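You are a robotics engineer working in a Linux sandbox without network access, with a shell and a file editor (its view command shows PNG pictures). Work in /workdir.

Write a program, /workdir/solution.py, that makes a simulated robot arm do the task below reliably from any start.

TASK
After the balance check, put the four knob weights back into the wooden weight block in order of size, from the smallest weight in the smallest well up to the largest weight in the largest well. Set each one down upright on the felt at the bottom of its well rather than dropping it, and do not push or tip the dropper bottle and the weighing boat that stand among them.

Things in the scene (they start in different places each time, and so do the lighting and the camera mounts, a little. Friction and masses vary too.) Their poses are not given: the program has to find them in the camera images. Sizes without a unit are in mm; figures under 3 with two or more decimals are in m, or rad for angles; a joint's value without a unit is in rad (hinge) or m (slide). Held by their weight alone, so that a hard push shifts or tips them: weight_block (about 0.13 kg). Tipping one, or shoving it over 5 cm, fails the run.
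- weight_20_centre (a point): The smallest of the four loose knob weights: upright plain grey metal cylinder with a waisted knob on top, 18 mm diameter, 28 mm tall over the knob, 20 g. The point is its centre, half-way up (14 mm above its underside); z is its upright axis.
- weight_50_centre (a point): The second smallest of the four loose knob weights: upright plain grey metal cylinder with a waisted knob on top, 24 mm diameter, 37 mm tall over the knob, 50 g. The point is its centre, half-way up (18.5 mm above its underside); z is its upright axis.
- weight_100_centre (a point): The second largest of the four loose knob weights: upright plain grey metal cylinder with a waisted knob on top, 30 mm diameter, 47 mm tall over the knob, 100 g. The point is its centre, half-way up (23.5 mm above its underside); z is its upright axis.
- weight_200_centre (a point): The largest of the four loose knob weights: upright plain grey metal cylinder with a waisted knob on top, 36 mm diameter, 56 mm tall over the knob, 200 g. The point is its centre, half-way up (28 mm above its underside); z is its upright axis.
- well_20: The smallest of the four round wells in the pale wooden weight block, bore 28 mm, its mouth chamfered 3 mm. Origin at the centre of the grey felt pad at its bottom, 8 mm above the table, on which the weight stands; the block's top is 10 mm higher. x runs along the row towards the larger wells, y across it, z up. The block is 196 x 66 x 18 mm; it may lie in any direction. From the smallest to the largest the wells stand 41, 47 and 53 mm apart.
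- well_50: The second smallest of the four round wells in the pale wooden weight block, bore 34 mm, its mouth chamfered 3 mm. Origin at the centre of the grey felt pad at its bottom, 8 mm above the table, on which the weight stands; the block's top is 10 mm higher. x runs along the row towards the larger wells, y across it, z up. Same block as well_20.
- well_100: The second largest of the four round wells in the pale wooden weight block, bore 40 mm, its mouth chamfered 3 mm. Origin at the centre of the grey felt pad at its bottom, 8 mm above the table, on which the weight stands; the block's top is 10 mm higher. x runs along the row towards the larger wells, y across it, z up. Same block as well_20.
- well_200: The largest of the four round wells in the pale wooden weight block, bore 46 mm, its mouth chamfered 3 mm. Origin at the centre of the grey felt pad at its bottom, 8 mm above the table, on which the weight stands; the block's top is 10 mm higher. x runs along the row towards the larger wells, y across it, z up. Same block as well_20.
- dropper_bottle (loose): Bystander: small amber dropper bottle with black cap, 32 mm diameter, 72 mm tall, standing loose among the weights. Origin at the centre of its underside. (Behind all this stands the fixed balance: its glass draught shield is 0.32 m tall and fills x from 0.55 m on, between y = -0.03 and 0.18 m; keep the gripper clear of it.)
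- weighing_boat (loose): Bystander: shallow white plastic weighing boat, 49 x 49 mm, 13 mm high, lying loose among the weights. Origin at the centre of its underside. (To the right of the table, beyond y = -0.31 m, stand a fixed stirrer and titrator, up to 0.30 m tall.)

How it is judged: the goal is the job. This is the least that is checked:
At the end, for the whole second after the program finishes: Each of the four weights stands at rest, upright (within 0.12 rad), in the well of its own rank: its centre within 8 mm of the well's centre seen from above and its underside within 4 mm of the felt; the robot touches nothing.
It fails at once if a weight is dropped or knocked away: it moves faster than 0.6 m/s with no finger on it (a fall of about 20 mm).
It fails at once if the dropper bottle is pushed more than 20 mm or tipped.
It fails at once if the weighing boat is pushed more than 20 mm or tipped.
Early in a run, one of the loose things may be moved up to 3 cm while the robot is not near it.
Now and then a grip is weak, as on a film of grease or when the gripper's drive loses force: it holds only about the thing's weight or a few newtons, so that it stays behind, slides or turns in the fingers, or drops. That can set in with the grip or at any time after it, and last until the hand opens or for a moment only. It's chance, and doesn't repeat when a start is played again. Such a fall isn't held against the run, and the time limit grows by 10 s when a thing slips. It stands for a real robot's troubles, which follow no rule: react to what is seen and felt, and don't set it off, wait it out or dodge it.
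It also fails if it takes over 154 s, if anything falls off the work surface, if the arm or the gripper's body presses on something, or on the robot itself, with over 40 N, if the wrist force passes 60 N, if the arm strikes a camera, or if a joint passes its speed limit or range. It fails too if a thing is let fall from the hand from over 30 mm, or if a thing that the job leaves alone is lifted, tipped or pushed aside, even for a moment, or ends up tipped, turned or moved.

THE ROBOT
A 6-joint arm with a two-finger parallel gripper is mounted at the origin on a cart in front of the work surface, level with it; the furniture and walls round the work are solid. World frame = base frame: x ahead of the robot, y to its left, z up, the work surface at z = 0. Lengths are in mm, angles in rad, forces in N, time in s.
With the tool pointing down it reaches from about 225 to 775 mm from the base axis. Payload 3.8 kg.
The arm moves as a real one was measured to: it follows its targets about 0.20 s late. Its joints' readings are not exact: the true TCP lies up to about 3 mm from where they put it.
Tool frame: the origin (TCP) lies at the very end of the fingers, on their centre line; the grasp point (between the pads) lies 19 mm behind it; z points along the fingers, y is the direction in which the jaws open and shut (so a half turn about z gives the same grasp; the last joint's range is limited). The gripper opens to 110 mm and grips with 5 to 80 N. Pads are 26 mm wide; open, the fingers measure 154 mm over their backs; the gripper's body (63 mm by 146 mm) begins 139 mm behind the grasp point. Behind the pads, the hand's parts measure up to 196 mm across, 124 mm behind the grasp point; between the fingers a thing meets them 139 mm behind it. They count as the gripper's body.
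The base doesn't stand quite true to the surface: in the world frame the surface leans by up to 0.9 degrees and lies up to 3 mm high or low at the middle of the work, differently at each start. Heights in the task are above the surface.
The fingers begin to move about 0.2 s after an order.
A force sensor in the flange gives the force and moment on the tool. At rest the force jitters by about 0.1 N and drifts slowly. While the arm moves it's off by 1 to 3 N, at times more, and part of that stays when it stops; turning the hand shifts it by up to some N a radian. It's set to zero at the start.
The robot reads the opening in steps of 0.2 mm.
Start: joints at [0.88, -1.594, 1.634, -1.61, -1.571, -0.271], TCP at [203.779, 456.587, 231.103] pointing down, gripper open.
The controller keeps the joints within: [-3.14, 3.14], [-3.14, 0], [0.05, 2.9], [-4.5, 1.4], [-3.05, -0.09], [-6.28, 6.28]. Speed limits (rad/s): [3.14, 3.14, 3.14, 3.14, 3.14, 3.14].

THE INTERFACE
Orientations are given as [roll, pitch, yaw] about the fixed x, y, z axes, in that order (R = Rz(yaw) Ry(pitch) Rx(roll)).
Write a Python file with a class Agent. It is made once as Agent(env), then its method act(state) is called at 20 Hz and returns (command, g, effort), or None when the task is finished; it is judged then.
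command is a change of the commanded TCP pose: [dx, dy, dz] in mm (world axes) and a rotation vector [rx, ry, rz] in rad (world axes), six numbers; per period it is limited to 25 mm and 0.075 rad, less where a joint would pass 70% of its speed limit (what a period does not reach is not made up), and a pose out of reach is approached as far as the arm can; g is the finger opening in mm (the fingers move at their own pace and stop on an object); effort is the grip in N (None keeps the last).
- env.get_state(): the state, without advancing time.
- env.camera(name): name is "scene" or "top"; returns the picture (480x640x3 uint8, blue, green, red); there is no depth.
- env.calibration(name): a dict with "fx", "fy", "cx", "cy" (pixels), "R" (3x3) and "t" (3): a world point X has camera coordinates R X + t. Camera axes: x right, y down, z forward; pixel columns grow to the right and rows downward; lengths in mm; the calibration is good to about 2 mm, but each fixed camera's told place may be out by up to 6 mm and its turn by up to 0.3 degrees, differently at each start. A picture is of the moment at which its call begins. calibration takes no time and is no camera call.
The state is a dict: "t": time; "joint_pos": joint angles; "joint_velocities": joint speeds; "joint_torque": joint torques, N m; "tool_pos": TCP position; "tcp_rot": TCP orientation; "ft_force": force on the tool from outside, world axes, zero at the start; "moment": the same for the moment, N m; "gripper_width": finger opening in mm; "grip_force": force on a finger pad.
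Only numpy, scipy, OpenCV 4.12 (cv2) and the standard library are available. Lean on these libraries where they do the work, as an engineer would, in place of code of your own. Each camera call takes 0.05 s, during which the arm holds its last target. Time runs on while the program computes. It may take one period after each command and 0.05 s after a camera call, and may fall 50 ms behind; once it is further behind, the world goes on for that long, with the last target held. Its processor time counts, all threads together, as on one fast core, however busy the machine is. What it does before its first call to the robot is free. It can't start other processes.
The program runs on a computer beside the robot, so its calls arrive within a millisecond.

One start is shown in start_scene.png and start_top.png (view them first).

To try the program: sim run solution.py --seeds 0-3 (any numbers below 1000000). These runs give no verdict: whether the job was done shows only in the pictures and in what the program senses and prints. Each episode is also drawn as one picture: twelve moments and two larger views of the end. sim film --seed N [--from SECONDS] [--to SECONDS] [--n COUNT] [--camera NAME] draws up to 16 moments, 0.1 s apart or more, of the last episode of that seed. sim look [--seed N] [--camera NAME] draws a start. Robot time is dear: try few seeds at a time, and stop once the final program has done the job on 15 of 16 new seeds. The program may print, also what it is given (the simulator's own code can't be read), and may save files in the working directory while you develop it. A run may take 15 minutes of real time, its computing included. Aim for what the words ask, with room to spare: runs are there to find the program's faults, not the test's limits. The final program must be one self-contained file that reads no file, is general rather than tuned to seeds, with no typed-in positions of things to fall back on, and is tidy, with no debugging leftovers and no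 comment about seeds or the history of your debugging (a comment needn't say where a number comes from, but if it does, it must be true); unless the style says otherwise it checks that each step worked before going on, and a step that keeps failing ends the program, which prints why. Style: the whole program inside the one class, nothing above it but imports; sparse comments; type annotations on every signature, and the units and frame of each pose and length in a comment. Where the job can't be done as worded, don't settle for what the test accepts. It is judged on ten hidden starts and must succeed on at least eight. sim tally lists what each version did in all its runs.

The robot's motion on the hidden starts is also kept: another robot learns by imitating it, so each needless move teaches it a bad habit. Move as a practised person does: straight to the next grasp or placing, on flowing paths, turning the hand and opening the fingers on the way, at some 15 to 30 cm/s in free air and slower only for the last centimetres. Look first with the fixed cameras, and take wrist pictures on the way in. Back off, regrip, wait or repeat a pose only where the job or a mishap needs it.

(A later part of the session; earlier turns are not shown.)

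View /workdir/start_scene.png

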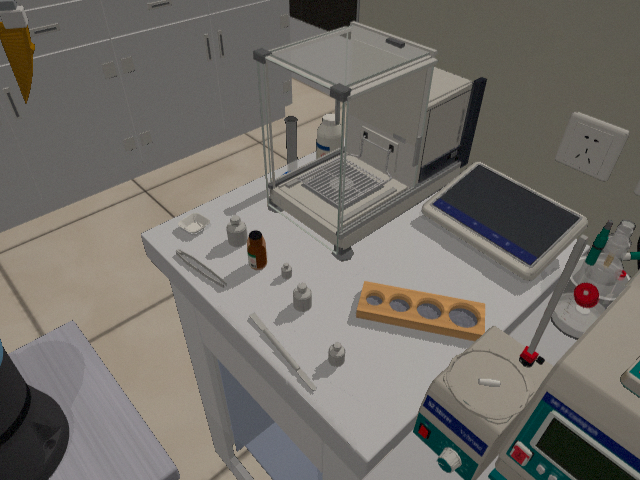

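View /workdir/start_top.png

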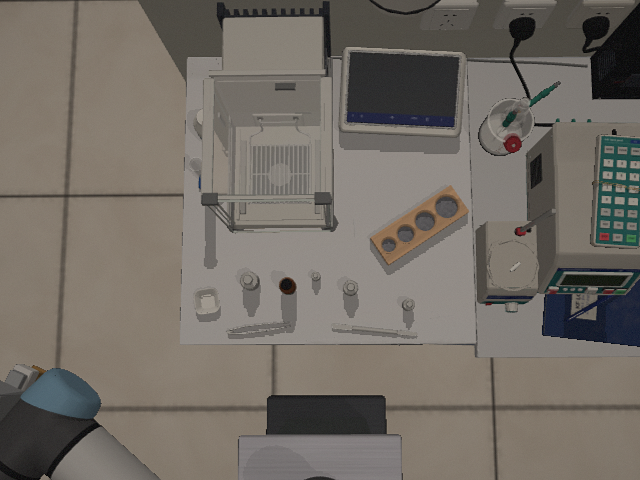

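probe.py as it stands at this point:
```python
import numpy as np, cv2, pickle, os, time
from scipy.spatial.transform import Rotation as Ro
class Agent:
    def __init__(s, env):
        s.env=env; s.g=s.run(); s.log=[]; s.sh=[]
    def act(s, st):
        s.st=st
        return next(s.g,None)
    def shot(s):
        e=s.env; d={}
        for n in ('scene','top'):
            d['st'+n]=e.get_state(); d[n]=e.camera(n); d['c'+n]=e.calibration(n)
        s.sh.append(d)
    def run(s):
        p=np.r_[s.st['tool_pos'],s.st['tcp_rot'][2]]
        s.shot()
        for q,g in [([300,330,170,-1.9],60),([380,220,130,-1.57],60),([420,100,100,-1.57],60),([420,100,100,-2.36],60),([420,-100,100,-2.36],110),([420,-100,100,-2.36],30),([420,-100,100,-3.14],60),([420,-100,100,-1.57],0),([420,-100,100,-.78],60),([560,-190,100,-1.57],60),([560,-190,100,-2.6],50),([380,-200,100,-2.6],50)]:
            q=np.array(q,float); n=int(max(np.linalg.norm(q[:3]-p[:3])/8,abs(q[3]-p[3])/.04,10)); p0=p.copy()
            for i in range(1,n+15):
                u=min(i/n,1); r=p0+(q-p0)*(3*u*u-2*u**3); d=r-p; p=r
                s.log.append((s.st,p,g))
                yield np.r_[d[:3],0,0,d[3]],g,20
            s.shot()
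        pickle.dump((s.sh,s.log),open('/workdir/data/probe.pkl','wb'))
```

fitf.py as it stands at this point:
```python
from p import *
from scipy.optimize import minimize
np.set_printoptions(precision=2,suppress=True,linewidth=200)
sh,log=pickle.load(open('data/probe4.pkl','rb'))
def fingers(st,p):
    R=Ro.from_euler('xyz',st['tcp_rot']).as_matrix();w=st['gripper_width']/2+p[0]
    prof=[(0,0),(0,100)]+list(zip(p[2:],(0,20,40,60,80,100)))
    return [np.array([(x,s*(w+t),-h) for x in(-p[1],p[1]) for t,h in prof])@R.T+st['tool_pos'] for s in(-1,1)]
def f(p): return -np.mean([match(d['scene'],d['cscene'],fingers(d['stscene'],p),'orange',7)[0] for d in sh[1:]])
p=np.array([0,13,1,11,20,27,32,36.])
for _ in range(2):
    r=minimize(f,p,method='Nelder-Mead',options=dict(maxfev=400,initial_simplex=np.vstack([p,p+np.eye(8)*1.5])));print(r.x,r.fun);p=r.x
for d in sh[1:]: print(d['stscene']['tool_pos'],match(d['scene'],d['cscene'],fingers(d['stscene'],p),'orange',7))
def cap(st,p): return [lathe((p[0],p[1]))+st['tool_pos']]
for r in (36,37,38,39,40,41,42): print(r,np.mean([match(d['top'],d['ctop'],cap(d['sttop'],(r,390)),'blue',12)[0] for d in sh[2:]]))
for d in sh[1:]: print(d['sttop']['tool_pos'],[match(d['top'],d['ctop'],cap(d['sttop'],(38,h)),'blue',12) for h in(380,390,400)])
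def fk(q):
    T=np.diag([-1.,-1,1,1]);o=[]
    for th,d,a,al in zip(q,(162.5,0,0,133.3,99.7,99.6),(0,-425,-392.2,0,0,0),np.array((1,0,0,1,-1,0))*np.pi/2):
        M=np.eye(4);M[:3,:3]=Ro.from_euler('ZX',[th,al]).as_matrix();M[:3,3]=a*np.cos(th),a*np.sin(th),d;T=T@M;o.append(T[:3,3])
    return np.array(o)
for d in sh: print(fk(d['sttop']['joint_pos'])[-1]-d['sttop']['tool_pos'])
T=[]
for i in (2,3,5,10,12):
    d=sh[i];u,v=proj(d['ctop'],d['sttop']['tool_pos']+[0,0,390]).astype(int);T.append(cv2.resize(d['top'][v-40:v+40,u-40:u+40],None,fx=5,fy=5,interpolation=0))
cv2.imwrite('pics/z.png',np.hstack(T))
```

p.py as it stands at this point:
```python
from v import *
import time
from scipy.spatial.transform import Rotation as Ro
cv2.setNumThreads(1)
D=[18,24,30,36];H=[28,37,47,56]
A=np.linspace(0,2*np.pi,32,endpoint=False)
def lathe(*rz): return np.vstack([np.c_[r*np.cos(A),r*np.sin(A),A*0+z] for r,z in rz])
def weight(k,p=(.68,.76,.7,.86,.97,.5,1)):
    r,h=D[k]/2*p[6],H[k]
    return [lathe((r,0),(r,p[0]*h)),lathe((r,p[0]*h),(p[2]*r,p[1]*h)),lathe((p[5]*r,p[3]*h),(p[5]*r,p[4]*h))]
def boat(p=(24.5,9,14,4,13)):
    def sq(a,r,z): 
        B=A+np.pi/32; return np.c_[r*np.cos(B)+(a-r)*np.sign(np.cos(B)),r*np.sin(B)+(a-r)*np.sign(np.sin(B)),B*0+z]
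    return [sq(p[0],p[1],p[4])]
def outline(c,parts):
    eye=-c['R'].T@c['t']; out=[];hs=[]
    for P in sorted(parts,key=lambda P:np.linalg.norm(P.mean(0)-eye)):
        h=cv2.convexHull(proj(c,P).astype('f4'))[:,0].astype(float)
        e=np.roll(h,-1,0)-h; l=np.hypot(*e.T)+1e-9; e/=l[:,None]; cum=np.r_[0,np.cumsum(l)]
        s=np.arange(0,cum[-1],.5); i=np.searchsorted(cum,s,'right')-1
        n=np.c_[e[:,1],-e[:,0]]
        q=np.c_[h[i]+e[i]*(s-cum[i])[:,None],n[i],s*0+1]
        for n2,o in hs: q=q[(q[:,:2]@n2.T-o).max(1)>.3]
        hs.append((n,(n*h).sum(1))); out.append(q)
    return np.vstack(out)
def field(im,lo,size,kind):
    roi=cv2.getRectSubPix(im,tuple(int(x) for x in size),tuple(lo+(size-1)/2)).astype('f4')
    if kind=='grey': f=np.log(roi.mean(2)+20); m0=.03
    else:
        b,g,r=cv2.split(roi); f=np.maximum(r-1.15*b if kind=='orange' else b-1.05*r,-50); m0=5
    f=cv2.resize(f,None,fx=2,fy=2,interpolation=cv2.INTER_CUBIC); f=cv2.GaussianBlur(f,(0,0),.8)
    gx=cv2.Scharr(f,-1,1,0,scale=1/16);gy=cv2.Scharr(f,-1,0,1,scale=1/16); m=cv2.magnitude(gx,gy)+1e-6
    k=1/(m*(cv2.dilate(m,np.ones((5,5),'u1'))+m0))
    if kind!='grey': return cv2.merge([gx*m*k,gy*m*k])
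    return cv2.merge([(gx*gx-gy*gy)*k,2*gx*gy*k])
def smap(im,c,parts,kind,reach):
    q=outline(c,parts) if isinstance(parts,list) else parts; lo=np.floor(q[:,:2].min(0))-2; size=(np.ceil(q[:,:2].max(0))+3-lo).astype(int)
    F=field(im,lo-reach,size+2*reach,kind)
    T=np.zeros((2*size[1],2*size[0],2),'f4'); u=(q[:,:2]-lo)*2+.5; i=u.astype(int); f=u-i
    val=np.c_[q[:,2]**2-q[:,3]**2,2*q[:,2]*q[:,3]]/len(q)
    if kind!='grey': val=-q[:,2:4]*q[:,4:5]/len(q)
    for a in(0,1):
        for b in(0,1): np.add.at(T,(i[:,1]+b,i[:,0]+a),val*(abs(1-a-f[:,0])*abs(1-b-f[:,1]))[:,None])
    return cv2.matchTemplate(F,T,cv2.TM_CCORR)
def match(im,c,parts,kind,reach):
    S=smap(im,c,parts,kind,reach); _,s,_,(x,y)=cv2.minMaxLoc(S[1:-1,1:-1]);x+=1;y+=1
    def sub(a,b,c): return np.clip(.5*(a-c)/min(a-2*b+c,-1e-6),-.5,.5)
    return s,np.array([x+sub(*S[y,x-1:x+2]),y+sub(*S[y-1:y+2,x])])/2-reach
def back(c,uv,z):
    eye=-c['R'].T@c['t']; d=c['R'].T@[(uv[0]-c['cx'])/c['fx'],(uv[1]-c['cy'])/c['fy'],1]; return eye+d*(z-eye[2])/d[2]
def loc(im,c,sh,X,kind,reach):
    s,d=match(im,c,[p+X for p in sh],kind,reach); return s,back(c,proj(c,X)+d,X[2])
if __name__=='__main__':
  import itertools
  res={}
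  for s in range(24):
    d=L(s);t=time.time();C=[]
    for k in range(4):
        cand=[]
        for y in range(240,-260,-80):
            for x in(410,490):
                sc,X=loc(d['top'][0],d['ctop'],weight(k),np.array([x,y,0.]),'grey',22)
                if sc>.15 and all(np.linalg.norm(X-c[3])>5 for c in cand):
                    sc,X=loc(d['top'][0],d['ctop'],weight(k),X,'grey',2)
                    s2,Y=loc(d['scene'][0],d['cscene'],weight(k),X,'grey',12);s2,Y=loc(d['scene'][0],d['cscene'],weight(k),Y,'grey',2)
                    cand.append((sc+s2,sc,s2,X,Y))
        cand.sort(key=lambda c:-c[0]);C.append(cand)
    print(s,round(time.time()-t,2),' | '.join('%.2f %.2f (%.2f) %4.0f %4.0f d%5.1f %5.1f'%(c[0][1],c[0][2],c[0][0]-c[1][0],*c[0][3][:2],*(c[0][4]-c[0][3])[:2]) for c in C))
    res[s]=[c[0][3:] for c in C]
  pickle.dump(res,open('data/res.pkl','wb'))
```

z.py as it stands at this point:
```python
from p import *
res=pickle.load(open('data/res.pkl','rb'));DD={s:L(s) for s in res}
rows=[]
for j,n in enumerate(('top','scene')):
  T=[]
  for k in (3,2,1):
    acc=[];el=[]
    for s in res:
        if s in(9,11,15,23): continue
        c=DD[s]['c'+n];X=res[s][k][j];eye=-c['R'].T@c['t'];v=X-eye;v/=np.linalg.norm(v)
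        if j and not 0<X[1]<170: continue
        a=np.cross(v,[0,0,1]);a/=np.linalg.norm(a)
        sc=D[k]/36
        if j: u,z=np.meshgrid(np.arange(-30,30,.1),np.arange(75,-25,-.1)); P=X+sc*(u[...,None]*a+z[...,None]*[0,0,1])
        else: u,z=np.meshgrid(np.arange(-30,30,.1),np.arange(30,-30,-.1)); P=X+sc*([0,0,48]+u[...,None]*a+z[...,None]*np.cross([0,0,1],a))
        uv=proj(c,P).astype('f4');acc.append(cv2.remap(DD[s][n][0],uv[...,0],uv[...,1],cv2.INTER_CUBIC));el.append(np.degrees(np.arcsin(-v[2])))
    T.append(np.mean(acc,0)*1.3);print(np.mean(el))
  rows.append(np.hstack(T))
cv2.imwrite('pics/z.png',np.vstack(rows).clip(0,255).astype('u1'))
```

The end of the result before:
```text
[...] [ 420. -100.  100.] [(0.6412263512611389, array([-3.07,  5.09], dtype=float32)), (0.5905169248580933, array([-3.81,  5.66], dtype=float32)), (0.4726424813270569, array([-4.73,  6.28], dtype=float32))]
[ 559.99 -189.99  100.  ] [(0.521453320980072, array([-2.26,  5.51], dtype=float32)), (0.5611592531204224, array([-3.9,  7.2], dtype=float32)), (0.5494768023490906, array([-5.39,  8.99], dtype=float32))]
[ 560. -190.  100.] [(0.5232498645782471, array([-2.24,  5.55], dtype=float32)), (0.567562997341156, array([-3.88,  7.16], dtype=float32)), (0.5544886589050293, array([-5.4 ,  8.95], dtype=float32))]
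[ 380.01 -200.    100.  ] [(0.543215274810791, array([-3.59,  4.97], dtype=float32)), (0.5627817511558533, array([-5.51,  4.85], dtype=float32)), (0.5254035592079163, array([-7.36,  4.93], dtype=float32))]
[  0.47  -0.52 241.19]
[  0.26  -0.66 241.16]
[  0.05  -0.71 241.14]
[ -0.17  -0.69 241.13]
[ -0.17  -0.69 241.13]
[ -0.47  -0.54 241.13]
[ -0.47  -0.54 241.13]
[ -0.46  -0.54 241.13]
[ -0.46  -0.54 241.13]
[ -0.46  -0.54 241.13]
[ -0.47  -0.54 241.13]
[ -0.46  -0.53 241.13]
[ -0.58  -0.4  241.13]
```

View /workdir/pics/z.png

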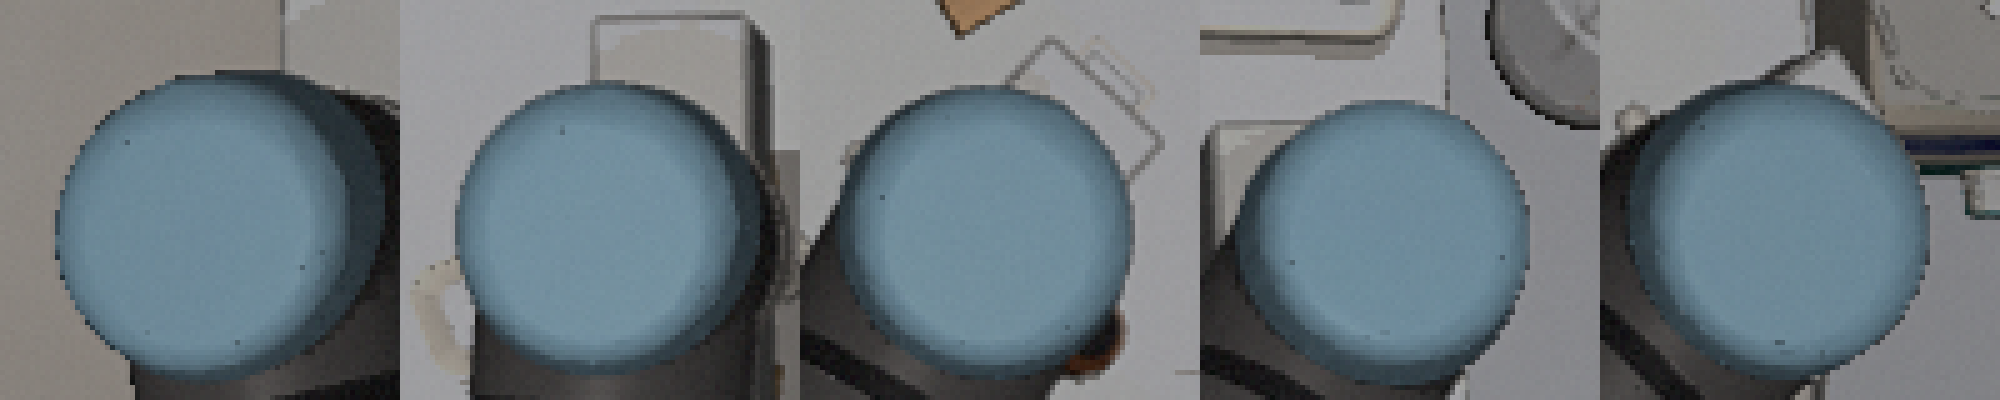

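```bash
cd /workdir; cat > probe.py <<'E'
import numpy as np, cv2, pickle, os, time
class Agent:
    def __init__(s, env):
        s.env=env; s.g=s.run(); s.log=[]; s.sh=[]; s.touch=[]
    def act(s, st):
        s.st=st
        return next(s.g,None)
    def shot(s,n):
        e=s.env; st=e.get_state(); s.sh.append((n,st,e.camera(n),e.calibration(n)))
    def go(s,q,g):
        q=np.array(q,float); T=max(np.linalg.norm(q[:3]-s.p[:3])/170,abs(q[3]-s.p[3])/.45,.6); p0=s.p.copy();t0=s.st['t'];i=0;u=0
        while u<1:
            i+=1
            if i%3==0: s.shot('top' if i%6==0 else 'scene')
            u=min((s.env.get_state()['t']+.05-t0)/T,1); r=p0+(q-p0)*(3*u*u-2*u**3); d=r-s.p; s.p=r
            yield np.r_[d[:3],0,0,d[3]],g,20
    def down(s):
        for i in range(8): yield np.zeros(6),40,20
        f0=s.st['ft_force'][2];L=[]
        while s.st['ft_force'][2]-f0<2 and s.p[2]>-12:
            s.p[2]-=.4; L.append((s.p[2],s.st['tool_pos'][2],s.st['ft_force'][2]-f0)); yield np.array([0,0,-.4,0,0,0]),40,20
        s.touch.append(s.st['tool_pos'].copy())
        d=s.st['tool_pos'][2]-s.p[2]
        for i in range(7):
            s.p[2]+=d;L.append((s.p[2],s.st['tool_pos'][2],s.st['ft_force'][2]-f0)); yield np.array([0,0,d,0,0,0]),40,20
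            d=0
        s.shot('scene');s.shot('top')
        print(np.round(L[-9:],1).tolist())
    def run(s):
        s.p=np.r_[s.st['tool_pos'],s.st['tcp_rot'][2]]
        s.shot('scene');s.shot('top')
        for q in [[352,225,100,-3.],[352,225,10,-3.],0,[352,225,100,-3.],[440,60,100,-2.2],[570,-170,70,-1.5],[620,-200,60,-2.2],[480,-250,100,-2.9],[420,-255,100,-2.3],[420,-255,10,-2.],0,[420,-255,100,-2.],[400,0,100,-1.5]]:
            yield from (s.go(q,40) if q else s.down())
        pickle.dump((s.sh,s.touch),open('/workdir/data/probe.pkl','wb'))
E
for s in 1 7 16 19 23; do sim run probe.py --seeds $s; mv data/probe.pkl data/m$s.pkl; done
```

```text
seed 1: stopped at 8.28 s: the arm or the gripper's body pressed on something with over 40 N (gripper body/arm wrist3 on analytical_balance_c7) (8.28 s)
  peaks (forces smoothed over 0.04 s; joint_speed as a share of its limit): {'wrist_N': 45.7, 'joint_speed': 0.34}
  printed:
    [[-0.4, 1.5, -0.2], [-0.8, 1.2, 1.7], [0.8, 0.8, 6.2], [0.8, 0.6, 10.8], [0.8, 0.5, 12.8], [0.8, 0.6, 10.6], [0.8, 0.7, 8.1], [0.8, 0.8, 6.8], [0.8, 0.9, 5.6]]
seed 1 drawn, picture: /workdir/pics/film_26_1.png
1 run
seed 7: stopped at 8.04 s: the arm or the gripper's body pressed on something with over 40 N (gripper body/arm wrist3 on analytical_balance_c7) (8.04 s)
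  peaks (forces smoothed over 0.04 s; joint_speed as a share of its limit): {'wrist_N': 73.74, 'joint_speed': 0.34}
  printed:
    [[1.2, 3.1, 0.0], [0.8, 2.8, 1.1], [2.4, 2.4, 3.8], [2.4, 2.1, 7.6], [2.4, 2.0, 9.8], [2.4, 2.1, 7.8], [2.4, 2.3, 5.9], [2.4, 2.4, 4.7], [2.4, 2.4, 4.1]]
seed 7 drawn, picture: /workdir/pics/film_27_7.png
1 run
seed 16: stopped at 8.26 s: the arm or the gripper's body pressed on something with over 40 N (gripper body/arm wrist3 on analytical_balance_c7) (8.26 s)
  peaks (forces smoothed over 0.04 s; joint_speed as a share of its limit): {'wrist_N': 54.04, 'joint_speed': 0.34}
  printed:
    [[-0.4, 1.5, 0.2], [-0.8, 1.1, 0.2], [0.8, 0.8, 3.4], [0.8, 0.5, 8.3], [0.8, 0.4, 10.0], [0.8, 0.5, 8.3], [0.8, 0.6, 6.0], [0.8, 0.7, 4.5], [0.8, 0.8, 4.0]]
seed 16 drawn, picture: /workdir/pics/film_28_16.png
1 run
seed 19: stopped at 8.38 s: the arm or the gripper's body pressed on something with over 40 N (gripper body/arm wrist3 on analytical_balance_c7) (8.38 s)
  peaks (forces smoothed over 0.04 s; joint_speed as a share of its limit): {'wrist_N': 57.25, 'joint_speed': 0.34}
  printed:
    [[-1.6, 0.3, 0.7], [-2.0, -0.1, 2.0], [-0.4, -0.4, 4.7], [-0.4, -0.7, 8.8], [-0.4, -0.8, 11.1], [-0.4, -0.7, 9.0], [-0.4, -0.5, 6.8], [-0.4, -0.4, 5.5], [-0.4, -0.4, 4.6]]
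seed 19 drawn, picture: /workdir/pics/film_29_19.png
1 run
seed 23: stopped at 8.44 s: the arm or the gripper's body pressed on something with over 40 N (gripper body/arm wrist3 on analytical_balance_c7) (8.44 s)
  peaks (forces smoothed over 0.04 s; joint_speed as a share of its limit): {'wrist_N': 63.78, 'joint_speed': 0.34}
  printed:
    [[-2.0, -0.1, 0.1], [-2.4, -0.5, -0.0], [-0.8, -0.8, 3.7], [-0.8, -1.1, 8.4], [-0.8, -1.2, 10.6], [-0.8, -1.1, 8.4], [-0.8, -1.0, 6.2], [-0.8, -0.9, 5.1], [-0.8, -0.8, 4.0]]
seed 23 drawn, picture: /workdir/pics/film_30_23.png
1 run
mv: cannot stat 'data/probe.pkl': No such file or directory
mv: cannot stat 'data/probe.pkl': No such file or directory
mv: cannot stat 'data/probe.pkl': No such file or directory
mv: cannot stat 'data/probe.pkl': No such file or directory
mv: cannot stat 'data/probe.pkl': No such file or directory
```

```bash
cd /workdir; sed -i 's/\[440,60,100,-2.2\],/[430,60,100,-2.2],[440,-130,100,-1.8],/' probe.py
for s in 1 7 16 19 23; do sim run probe.py --seeds $s | head -2; mv data/probe.pkl data/m$s.pkl || break; done
```

```text
seed 1: stopped at 19.20 s: the program stopped with an error, or used up its computing time (19.2 s)
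  peaks (forces smoothed over 0.04 s; joint_speed as a share of its limit): {'wrist_N': 12.59, 'joint_speed': 0.35}
seed 7: stopped at 19.55 s: the program stopped with an error, or used up its computing time (19.55 s)
  peaks (forces smoothed over 0.04 s; joint_speed as a share of its limit): {'wrist_N': 10.51, 'joint_speed': 0.35}
seed 16: stopped at 18.90 s: the program stopped with an error, or used up its computing time (18.9 s)
  peaks (forces smoothed over 0.04 s; joint_speed as a share of its limit): {'wrist_N': 9.37, 'joint_speed': 0.35}
seed 19: stopped at 19.95 s: the program stopped with an error, or used up its computing time (19.95 s)
  peaks (forces smoothed over 0.04 s; joint_speed as a share of its limit): {'wrist_N': 9.87, 'joint_speed': 0.35}
seed 23: stopped at 19.15 s: the program stopped with an error, or used up its computing time (19.15 s)
  peaks (forces smoothed over 0.04 s; joint_speed as a share of its limit): {'wrist_N': 9.79, 'joint_speed': 0.35}
```

```bash
cd /workdir; ls -la data/m*; df -h . ; python3 -c "
import pickle
print(len(pickle.load(open('data/m1.pkl','rb'))[0]))"
```

```text
-rw-r--r-- 1 agent agent 67108864 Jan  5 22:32 data/m1.pkl
-rw-r--r-- 1 agent agent 67108864 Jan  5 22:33 data/m16.pkl
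-rw-r--r-- 1 agent agent 67108864 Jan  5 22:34 data/m19.pkl
-rw-r--r-- 1 agent agent 67108864 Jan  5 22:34 data/m23.pkl
-rw-r--r-- 1 agent agent 67108864 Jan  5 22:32 data/m7.pkl
Filesystem      Size  Used Avail Use% Mounted on
/dev/vda        252G  2.9G   79G   4% /
Traceback (most recent call last):
  File "<string>", line 3, in <module>
    print(len(pickle.load(open('data/m1.pkl','rb'))[0]))
              ~~~~~~~~~~~^^^^^^^^^^^^^^^^^^^^^^^^^^
_pickle.UnpicklingError: pickle data was truncated
```

```bash
cd /workdir; export OPENBLAS_NUM_THREADS=1; python3 - <<'E'
import pickle
for s in (1,7,16,19,23):
    u=pickle._Unpickler(open(f'data/m{s}.pkl','rb'))
    try: u.load()
    except Exception as e: pass
    sh=[v for v in u.memo.values() if isinstance(v,tuple) and len(v)==4 and isinstance(v[0],str) and v[0] in('scene','top')]
    print(len(sh),sh[-1][1]['tool_pos']); pickle.dump(sh,open(f'data/m{s}.pkl','wb'))
sh,_=pickle.load(open('data/probe4.pkl','rb'))
pickle.dump([(n,d['st'+n],d[n],d['c'+n]) for d in sh for n in('scene','top')],open('data/m4.pkl','wb'))
s=open('p.py').read()
s=s.replace("f=np.maximum(r-1.15*b if kind=='orange' else b-1.05*r,-50); m0=5","f=np.maximum(r-1.15*b,-50) if kind=='orange' else 200*np.clip((b-r)/(b+r+5),.0,.2); m0=5")
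open('p.py','w').write(s)
E
cat > fitf.py <<'E'
from p import *
import sys
from scipy.optimize import minimize,least_squares
np.set_printoptions(precision=2,suppress=True,linewidth=200)
M={s:pickle.load(open(f'data/m{s}.pkl','rb')) for s in(1,4,7,16,19,23)}
def fingers(st,p):
    R=Ro.from_euler('xyz',st['tcp_rot']).as_matrix();w=st['gripper_width']/2+p[0]
    prof=[(0,0),(0,100)]+[(p[2]+p[3]*h/40-p[4]*(h/60)**2,h) for h in (0,20,40,60,80,100)]
    return [np.array([(x,s*(w+t),-h) for x in(-p[1],p[1]) for t,h in prof])@R.T+st['tool_pos'] for s in(-1,1)]
def cap(st,p):
    P=lathe((p[0],p[1]*5),(p[0],p[2]*5)); P[32:,2]-=p[3]*5*np.cos(A-st['joint_pos'][0]); return [P+st['tool_pos']]
n,fn,kind,p,h=('scene',fingers,'orange',np.array([0,13,1,22,6.]),30) if sys.argv[1]=='f' else ('top',cap,'blue',np.array([39,76,71,3.]),380)
S={s:[x for x in M[s] if x[0]==n and x[1]['tool_pos'][1]<290] for s in M}
def f(p): return -np.mean([match(im,c,fn(st,p),kind,9)[0] for s in S for _,st,im,c in S[s][::3]])
r=minimize(f,p,method='Nelder-Mead',options=dict(maxfev=200,initial_simplex=np.vstack([p,p+np.eye(len(p))])));print(r.x,r.fun);p=r.x
for s in S:
    O=[(st['tool_pos']+[0,0,h],*match(im,c,fn(st,p),kind,12),st) for _,st,im,c in S[s]];c=S[s][0][3]
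    X=np.array([o[0] for o in O]);U=proj(c,X)+[o[2] for o in O];eye=-c['R'].T@c['t']
    def res(v):
        R=Ro.from_rotvec(v[:3]*.003).as_matrix()@c['R']; return np.r_[(proj(dict(c,R=R,t=-R@(eye+3*v[3:])),X)-U).ravel()/.5,v]
    r=least_squares(res,np.zeros(6));e=r.fun[:-6].reshape(-1,2)*.5
    print(s,r.x,e.std(0),np.abs(e).max(0),np.percentile([o[1] for o in O],[0,50]))
    if s in(7,):
        for o,ee in list(zip(O,e))[::2]: print('   ',o[0],round(o[3]['tcp_rot'][2],2),round(o[1],2),o[2],ee)
E
python3 fitf.py f > f.txt & python3 fitf.py c; wait; cat f.txt
```

```text
72 [ 419.69554004 -248.94219608   98.10917206]
72 [ 420.42114202 -254.89358772   94.59892242]
72 [ 420.37628795 -254.84541433   95.17338178]
72 [ 420.42473323 -254.89143449   94.4748272 ]
72 [ 420.3714619  -254.84023114   95.14901496]
[37.86 76.84 71.33  5.14] -0.6072394901514053
1 [ 0.08 -1.05 -0.57  1.76 -1.24  1.93] [0.34 0.24] [0.65 0.55] [0.52 0.6 ]
4 [-0.83 -0.12  1.    1.2  -0.76  2.98] [0.49 0.21] [0.78 0.34] [0.62 0.65]
7 [ 1.14 -0.09 -1.68  1.6  -0.15  1.13] [0.32 0.31] [0.64 0.59] [0.51 0.63]
    [336.24 250.29 494.23] -2.89 0.59 [0.58 2.91] [ 0.24 -0.24]
    [352.12 225.04 382.51] -3.0 0.62 [0.63 1.91] [-0.07  0.13]
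    [353.4  222.29 479.32] -2.99 0.6 [0.72 2.68] [-0.08 -0.16]
    [391.73 141.82 480.02] -2.6 0.65 [0.57 2.35] [-0.33 -0.06]
    [430.27  52.84 480.01] -2.19 0.65 [0.29 2.29] [-0.45 -0.28]
    [ 439.3  -106.42  480.02] -1.85 0.66 [-1.2  1.8] [ 0.6  -0.39]
    [ 524.15 -155.82  461.51] -1.61 0.65 [-0.95  1.37] [-0.03 -0.09]
    [ 582.26 -176.95  447.54] -1.67 0.65 [-0.92  0.95] [-0.26  0.26]
    [ 615.71 -197.02  440.84] -2.14 0.57 [-1.05  0.59] [-0.25  0.55]
    [ 585.53 -212.02  449.9 ] -2.37 0.62 [-0.96  0.8 ] [-0.29  0.29]
    [ 491.92 -245.51  476.72] -2.84 0.64 [-1.06  0.94] [-0.05  0.01]
    [ 460.88 -251.21  480.03] -2.71 0.62 [-1.23  0.9 ] [ 0.19 -0.01]
    [ 420.47 -254.92  470.9 ] -2.27 0.61 [-1.55  1.11] [ 0.64 -0.36]
    [ 420.   -254.63  405.46] -2.0 0.64 [-0.98  0.13] [0.19 0.4 ]
16 [ 0.27  0.9  -0.87  1.81 -0.06  0.85] [0.28 0.27] [0.64 0.58] [0.51 0.63]
19 [ 1.17  0.07 -1.57  0.61 -2.73  2.15] [0.53 0.65] [1.84 2.41] [0.48 0.59]
23 [0.73 0.59 0.74 1.05 0.3  1.43] [0.29 0.24] [0.53 0.54] [0.48 0.62]
[-0.19 12.55  2.15 23.86  8.39] -0.48293724237009883
1 [1.53 0.25 1.24 0.16 0.92 1.02] [0.27 0.86] [1.34 3.98] [0.24 0.47]
4 [ 0.1  -0.33  0.11  1.39  0.1  -0.13] [0.13 0.32] [0.23 0.65] [0.24 0.54]
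7 [ 0.82  0.73  1.61  1.59 -0.15  1.  ] [0.15 0.31] [0.51 0.69] [0.22 0.44]
    [322.03 272.83 156.97] -2.79 0.59 [-0.56  0.3 ] [-0.19  0.02]
    [350.9  226.79 130.83] -2.99 0.43 [-0.88 -0.02] [0.06 0.47]
    [352.13 225.05  32.48] -3.0 0.43 [-0.62  0.72] [-0.24 -0.37]
    [352.86 225.22 101.41] -3.0 0.42 [-0.69  0.52] [-0.15 -0.09]
    [358.48 211.5  129.91] -2.93 0.52 [-0.94 -0.01] [0.09 0.52]
    [404.4  114.97 129.99] -2.47 0.52 [-0.99  0.97] [-0.  -0.1]
    [428.73  62.68 129.99] -2.21 0.55 [-1.08  1.41] [ 0.01 -0.33]
    [437.57 -67.18 130.05] -1.93 0.62 [-1.51  1.48] [0.1  0.14]
    [ 481.17 -142.42  121.31] -1.7 0.58 [-1.47  1.95] [-0.01  0.02]
    [ 575.04 -172.66   99.02] -1.57 0.44 [-1.07  2.06] [-0.13 -0.02]
    [ 609.11 -193.06   92.2 ] -2.05 0.53 [-1.14  2.07] [0.01 0.03]
    [ 605.26 -204.82   94.16] -2.27 0.5 [-1.16  1.58] [-0.    0.58]
    [ 510.42 -238.99  121.48] -2.75 0.28 [-1.59  2.52] [-0.05 -0.03]
    [ 471.7  -250.27  129.97] -2.82 0.28 [-2.14  2.95] [ 0.27 -0.34]
    [ 425.84 -254.13  130.04] -2.36 0.28 [-2.06  2.58] [-0.06  0.1 ]
    [ 420.53 -255.13   91.02] -2.17 0.39 [-2.07  2.39] [-0.08  0.15]
    [ 419.82 -254.43   28.22] -2.0 0.49 [-2.07  2.45] [-0.07 -0.14]
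    [ 420.42 -254.89  124.6 ] -2.0 0.22 [-2.08  2.71] [-0.07 -0.04]
16 [ 1.44  0.63  1.77  0.18 -0.33  1.33] [0.29 0.94] [1.03 3.5 ] [0.23 0.44]
19 [-0.18 -0.09  0.35  1.93 -0.57  0.19] [0.34 0.54] [1.18 1.71] [0.36 0.49]
23 [1.43 0.99 1.27 2.15 0.31 0.45] [0.17 0.31] [0.48 0.81] [0.36 0.47]
```

```bash
cd /workdir; export OPENBLAS_NUM_THREADS=1; cat > z.py <<'E'
exec(open('fitf.py').read().split("n,fn,kind")[0])
p=[-0.19,12.55,2.15,23.86,8.39]
A1=[];A2=[];A3=[]
for s in (4,7,23,19):
  for n,st,im,c in M[s]:
    if n!='scene' or not -150<st['tool_pos'][1]<260 : continue
    sc,d=match(im,c,fingers(st,p),'orange',9)
    if sc<.45: continue
    R=Ro.from_euler('xyz',st['tcp_rot']).as_matrix();w=st['gripper_width']/2;e=R.T@(-c['R'].T@c['t']-st['tool_pos']);sx,sy=np.sign(e[:2])
    u,h=np.meshgrid(np.arange(-20,50,.125),np.arange(120,-20,-.125))
    def g(P):
        uv=(proj(c,np.stack(P,-1)@R.T+st['tool_pos'])+d).astype('f4');return cv2.remap(im,uv[...,0],uv[...,1],cv2.INTER_CUBIC)
    A1.append(g([u*0+13*sx,sy*(w+u),-h]));A3.append(g([u*0+13*sx,-sy*(w+u),-h]))
    if abs(e[1]/e[0])>.35: A2.append(g([sx*(u-15),u*0-sy*w,-h]))
T=[]
for a in(A1,A3,A2):
    im=(np.mean(a,0)*1.5).clip(0,255).astype('u1');im[::80]//=2;im[:,::80]//=2;T.append(im);print(len(a))
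cv2.imwrite('pics/z.png',np.hstack(T))
E
python3 z.py
```

View /workdir/pics/z.png

```text
39
39
26
```

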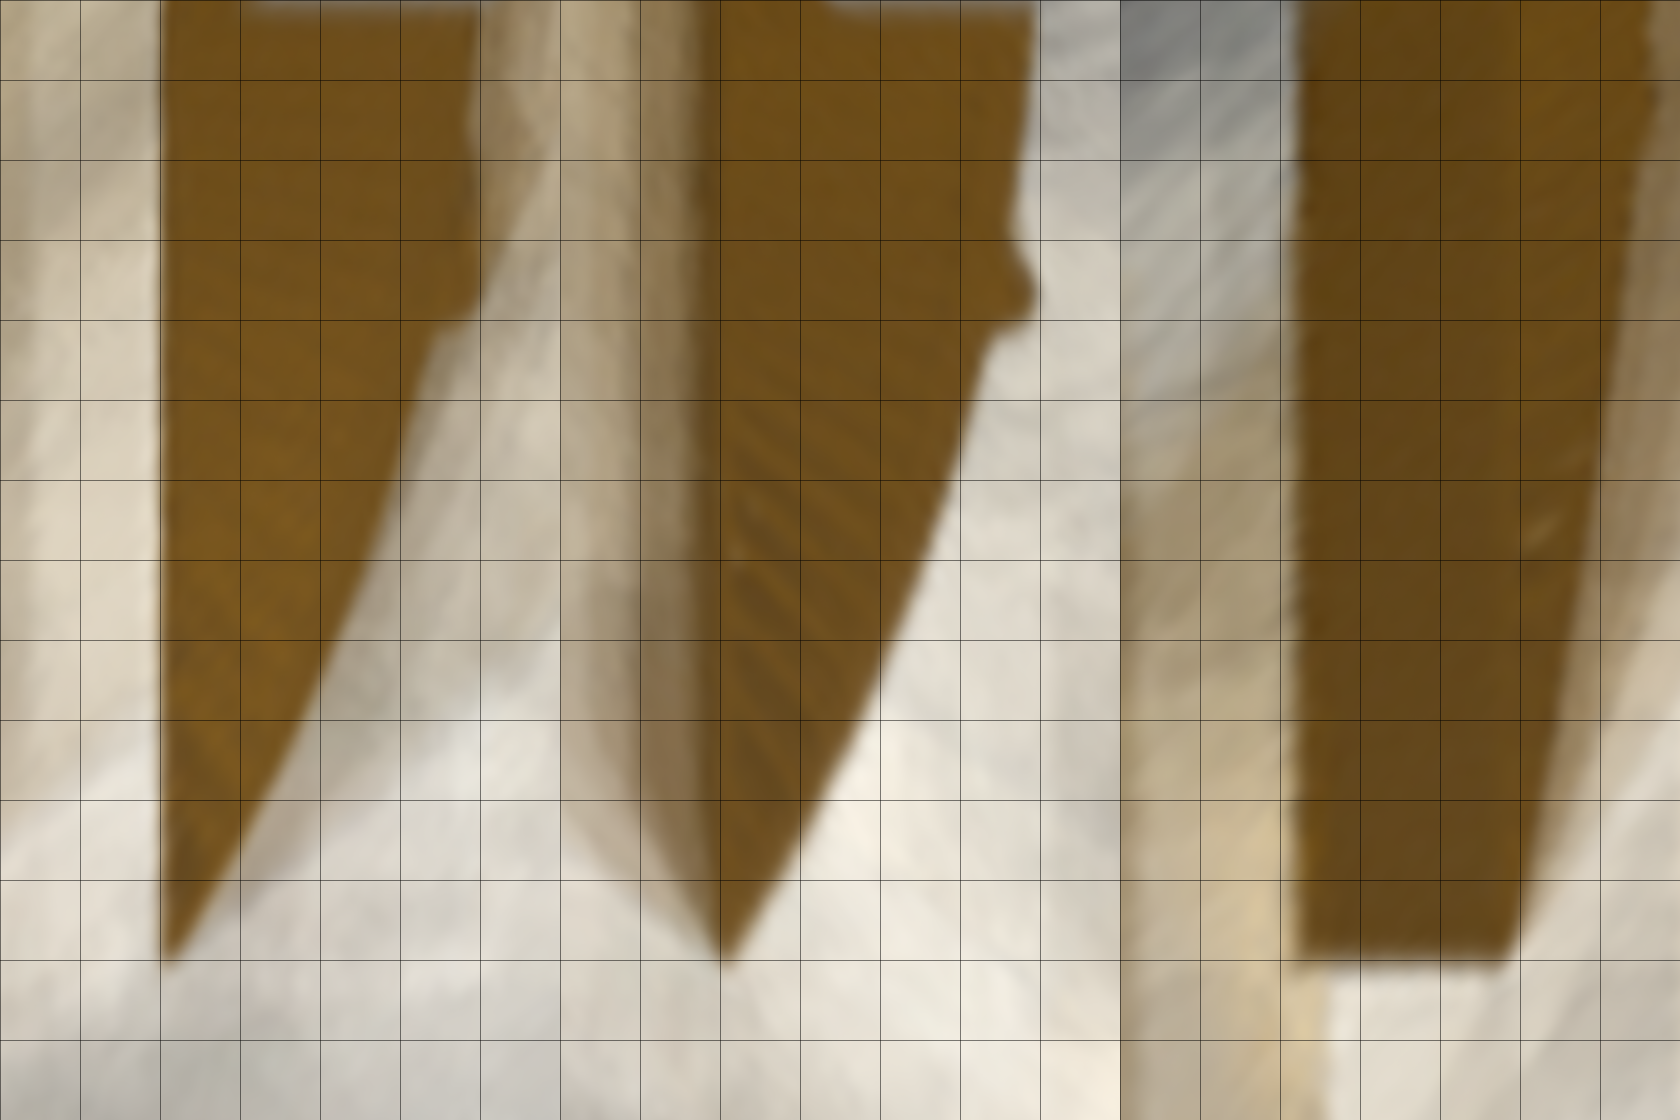

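```bash
cd /workdir; export OPENBLAS_NUM_THREADS=1; cat > z.py <<'E'
from p import *
np.set_printoptions(precision=1,suppress=True,linewidth=200)
d=L(4)
def tri(a,b):
    zs=np.arange(0,350.);e=[np.linalg.norm(back(d['cscene'],a,z)-back(d['ctop'],b,z)) for z in zs];z=zs[np.argmin(e)];return back(d['cscene'],a,z),min(e)
print('rod foot',tri((520,346),(514,241)),'bar',tri((481,372),(510,277)),'red cap',tri((574,277),(505,154)),'tablet',tri((520,262),(452,149)),tri((570,200),(455,65)))
acc=[]
for s in range(24):
    d=L(s);o=ortho(d['top'][0],d['ctop'],16);b,g,r=cv2.split(o.astype('f4'));m=((r-b)/(r+b+10)>.22).astype('u1')
    c=max(cv2.findContours(m,0,1)[0],key=cv2.contourArea);(u,v),(w,h),a=cv2.minAreaRect(c)
    if w<h:a+=90
    M=cv2.getRotationMatrix2D((u,v),a,5);M[:,2]+=np.array([550,250])-[u,v];I=cv2.warpAffine(o,M,(1100,500));mm=cv2.warpAffine(m,M,(1100,500))
    if mm[:,:550].sum()<mm[:,550:].sum():I=I[::-1,::-1]
    acc.append(I);print(round(max(w,h)),round(min(w,h)),np.percentile(((r-b)/(r+b+10))[m>0],50).round(2),np.median((r-b)/(r+b+10)).round(2),end=' | ')
im=(np.mean(acc,0)*1.4).clip(0,255).astype('u1');im[::50]//=2;im[:,::50]//=2
B=[]
for s,(u,v) in((18,(218,275)),(9,(363,283)),(21,(469,315))):
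    d=L(s);B.append(cv2.resize(ortho(d['top'][0],d['ctop'])[v-36:v+36,u-36:u+36],None,fx=5,fy=5))
B=np.hstack(B+[B[0][:,:20]*0]);B[30::50]//=2;B[:,30::50]//=2
cv2.imwrite('pics/z.png',np.vstack([im,B]))
E
python3 z.py
```

View /workdir/pics/z.png

```text
rod foot (array([ 534.2, -384.2,  103. ]), np.float64(7.251663860729027)) bar (array([ 466.9, -370. ,  104. ]), np.float64(5.831689738529201)) red cap (array([ 702.6, -378.3,   94. ]), np.float64(3.6395919410106248)) tablet (array([ 733.6, -292.4,   37. ]), np.float64(7.631119942611822)) (array([ 887.1, -289.9,   77. ]), np.float64(4.251384573154884))
197 67 0.25 0.03 | 195 68 0.28 0.06 | 197 66 0.26 0.04 | 197 66 0.24 0.02 | 196 66 0.24 -0.01 | 194 59 0.24 -0.02 | 8 3 0.23 0.0 | 197 66 0.25 0.0 | 195 56 0.25 -0.02 | 196 67 0.25 0.0 | 196 65 0.26 0.05 | 196 67 0.26 0.03 | 198 65 0.24 0.01 | 196 66 0.23 0.02 | 196 69 0.25 0.04 | 23 4 0.22 0.0 | 196 68 0.25 -0.0 | 195 66 0.25 0.05 | 196 66 0.25 0.04 | 196 66 0.25 0.03 | 113 67 0.24 0.03 | 197 66 0.23 0.0 | 153 64 0.24 -0.01 | 199 66 0.26 0.06 |
```

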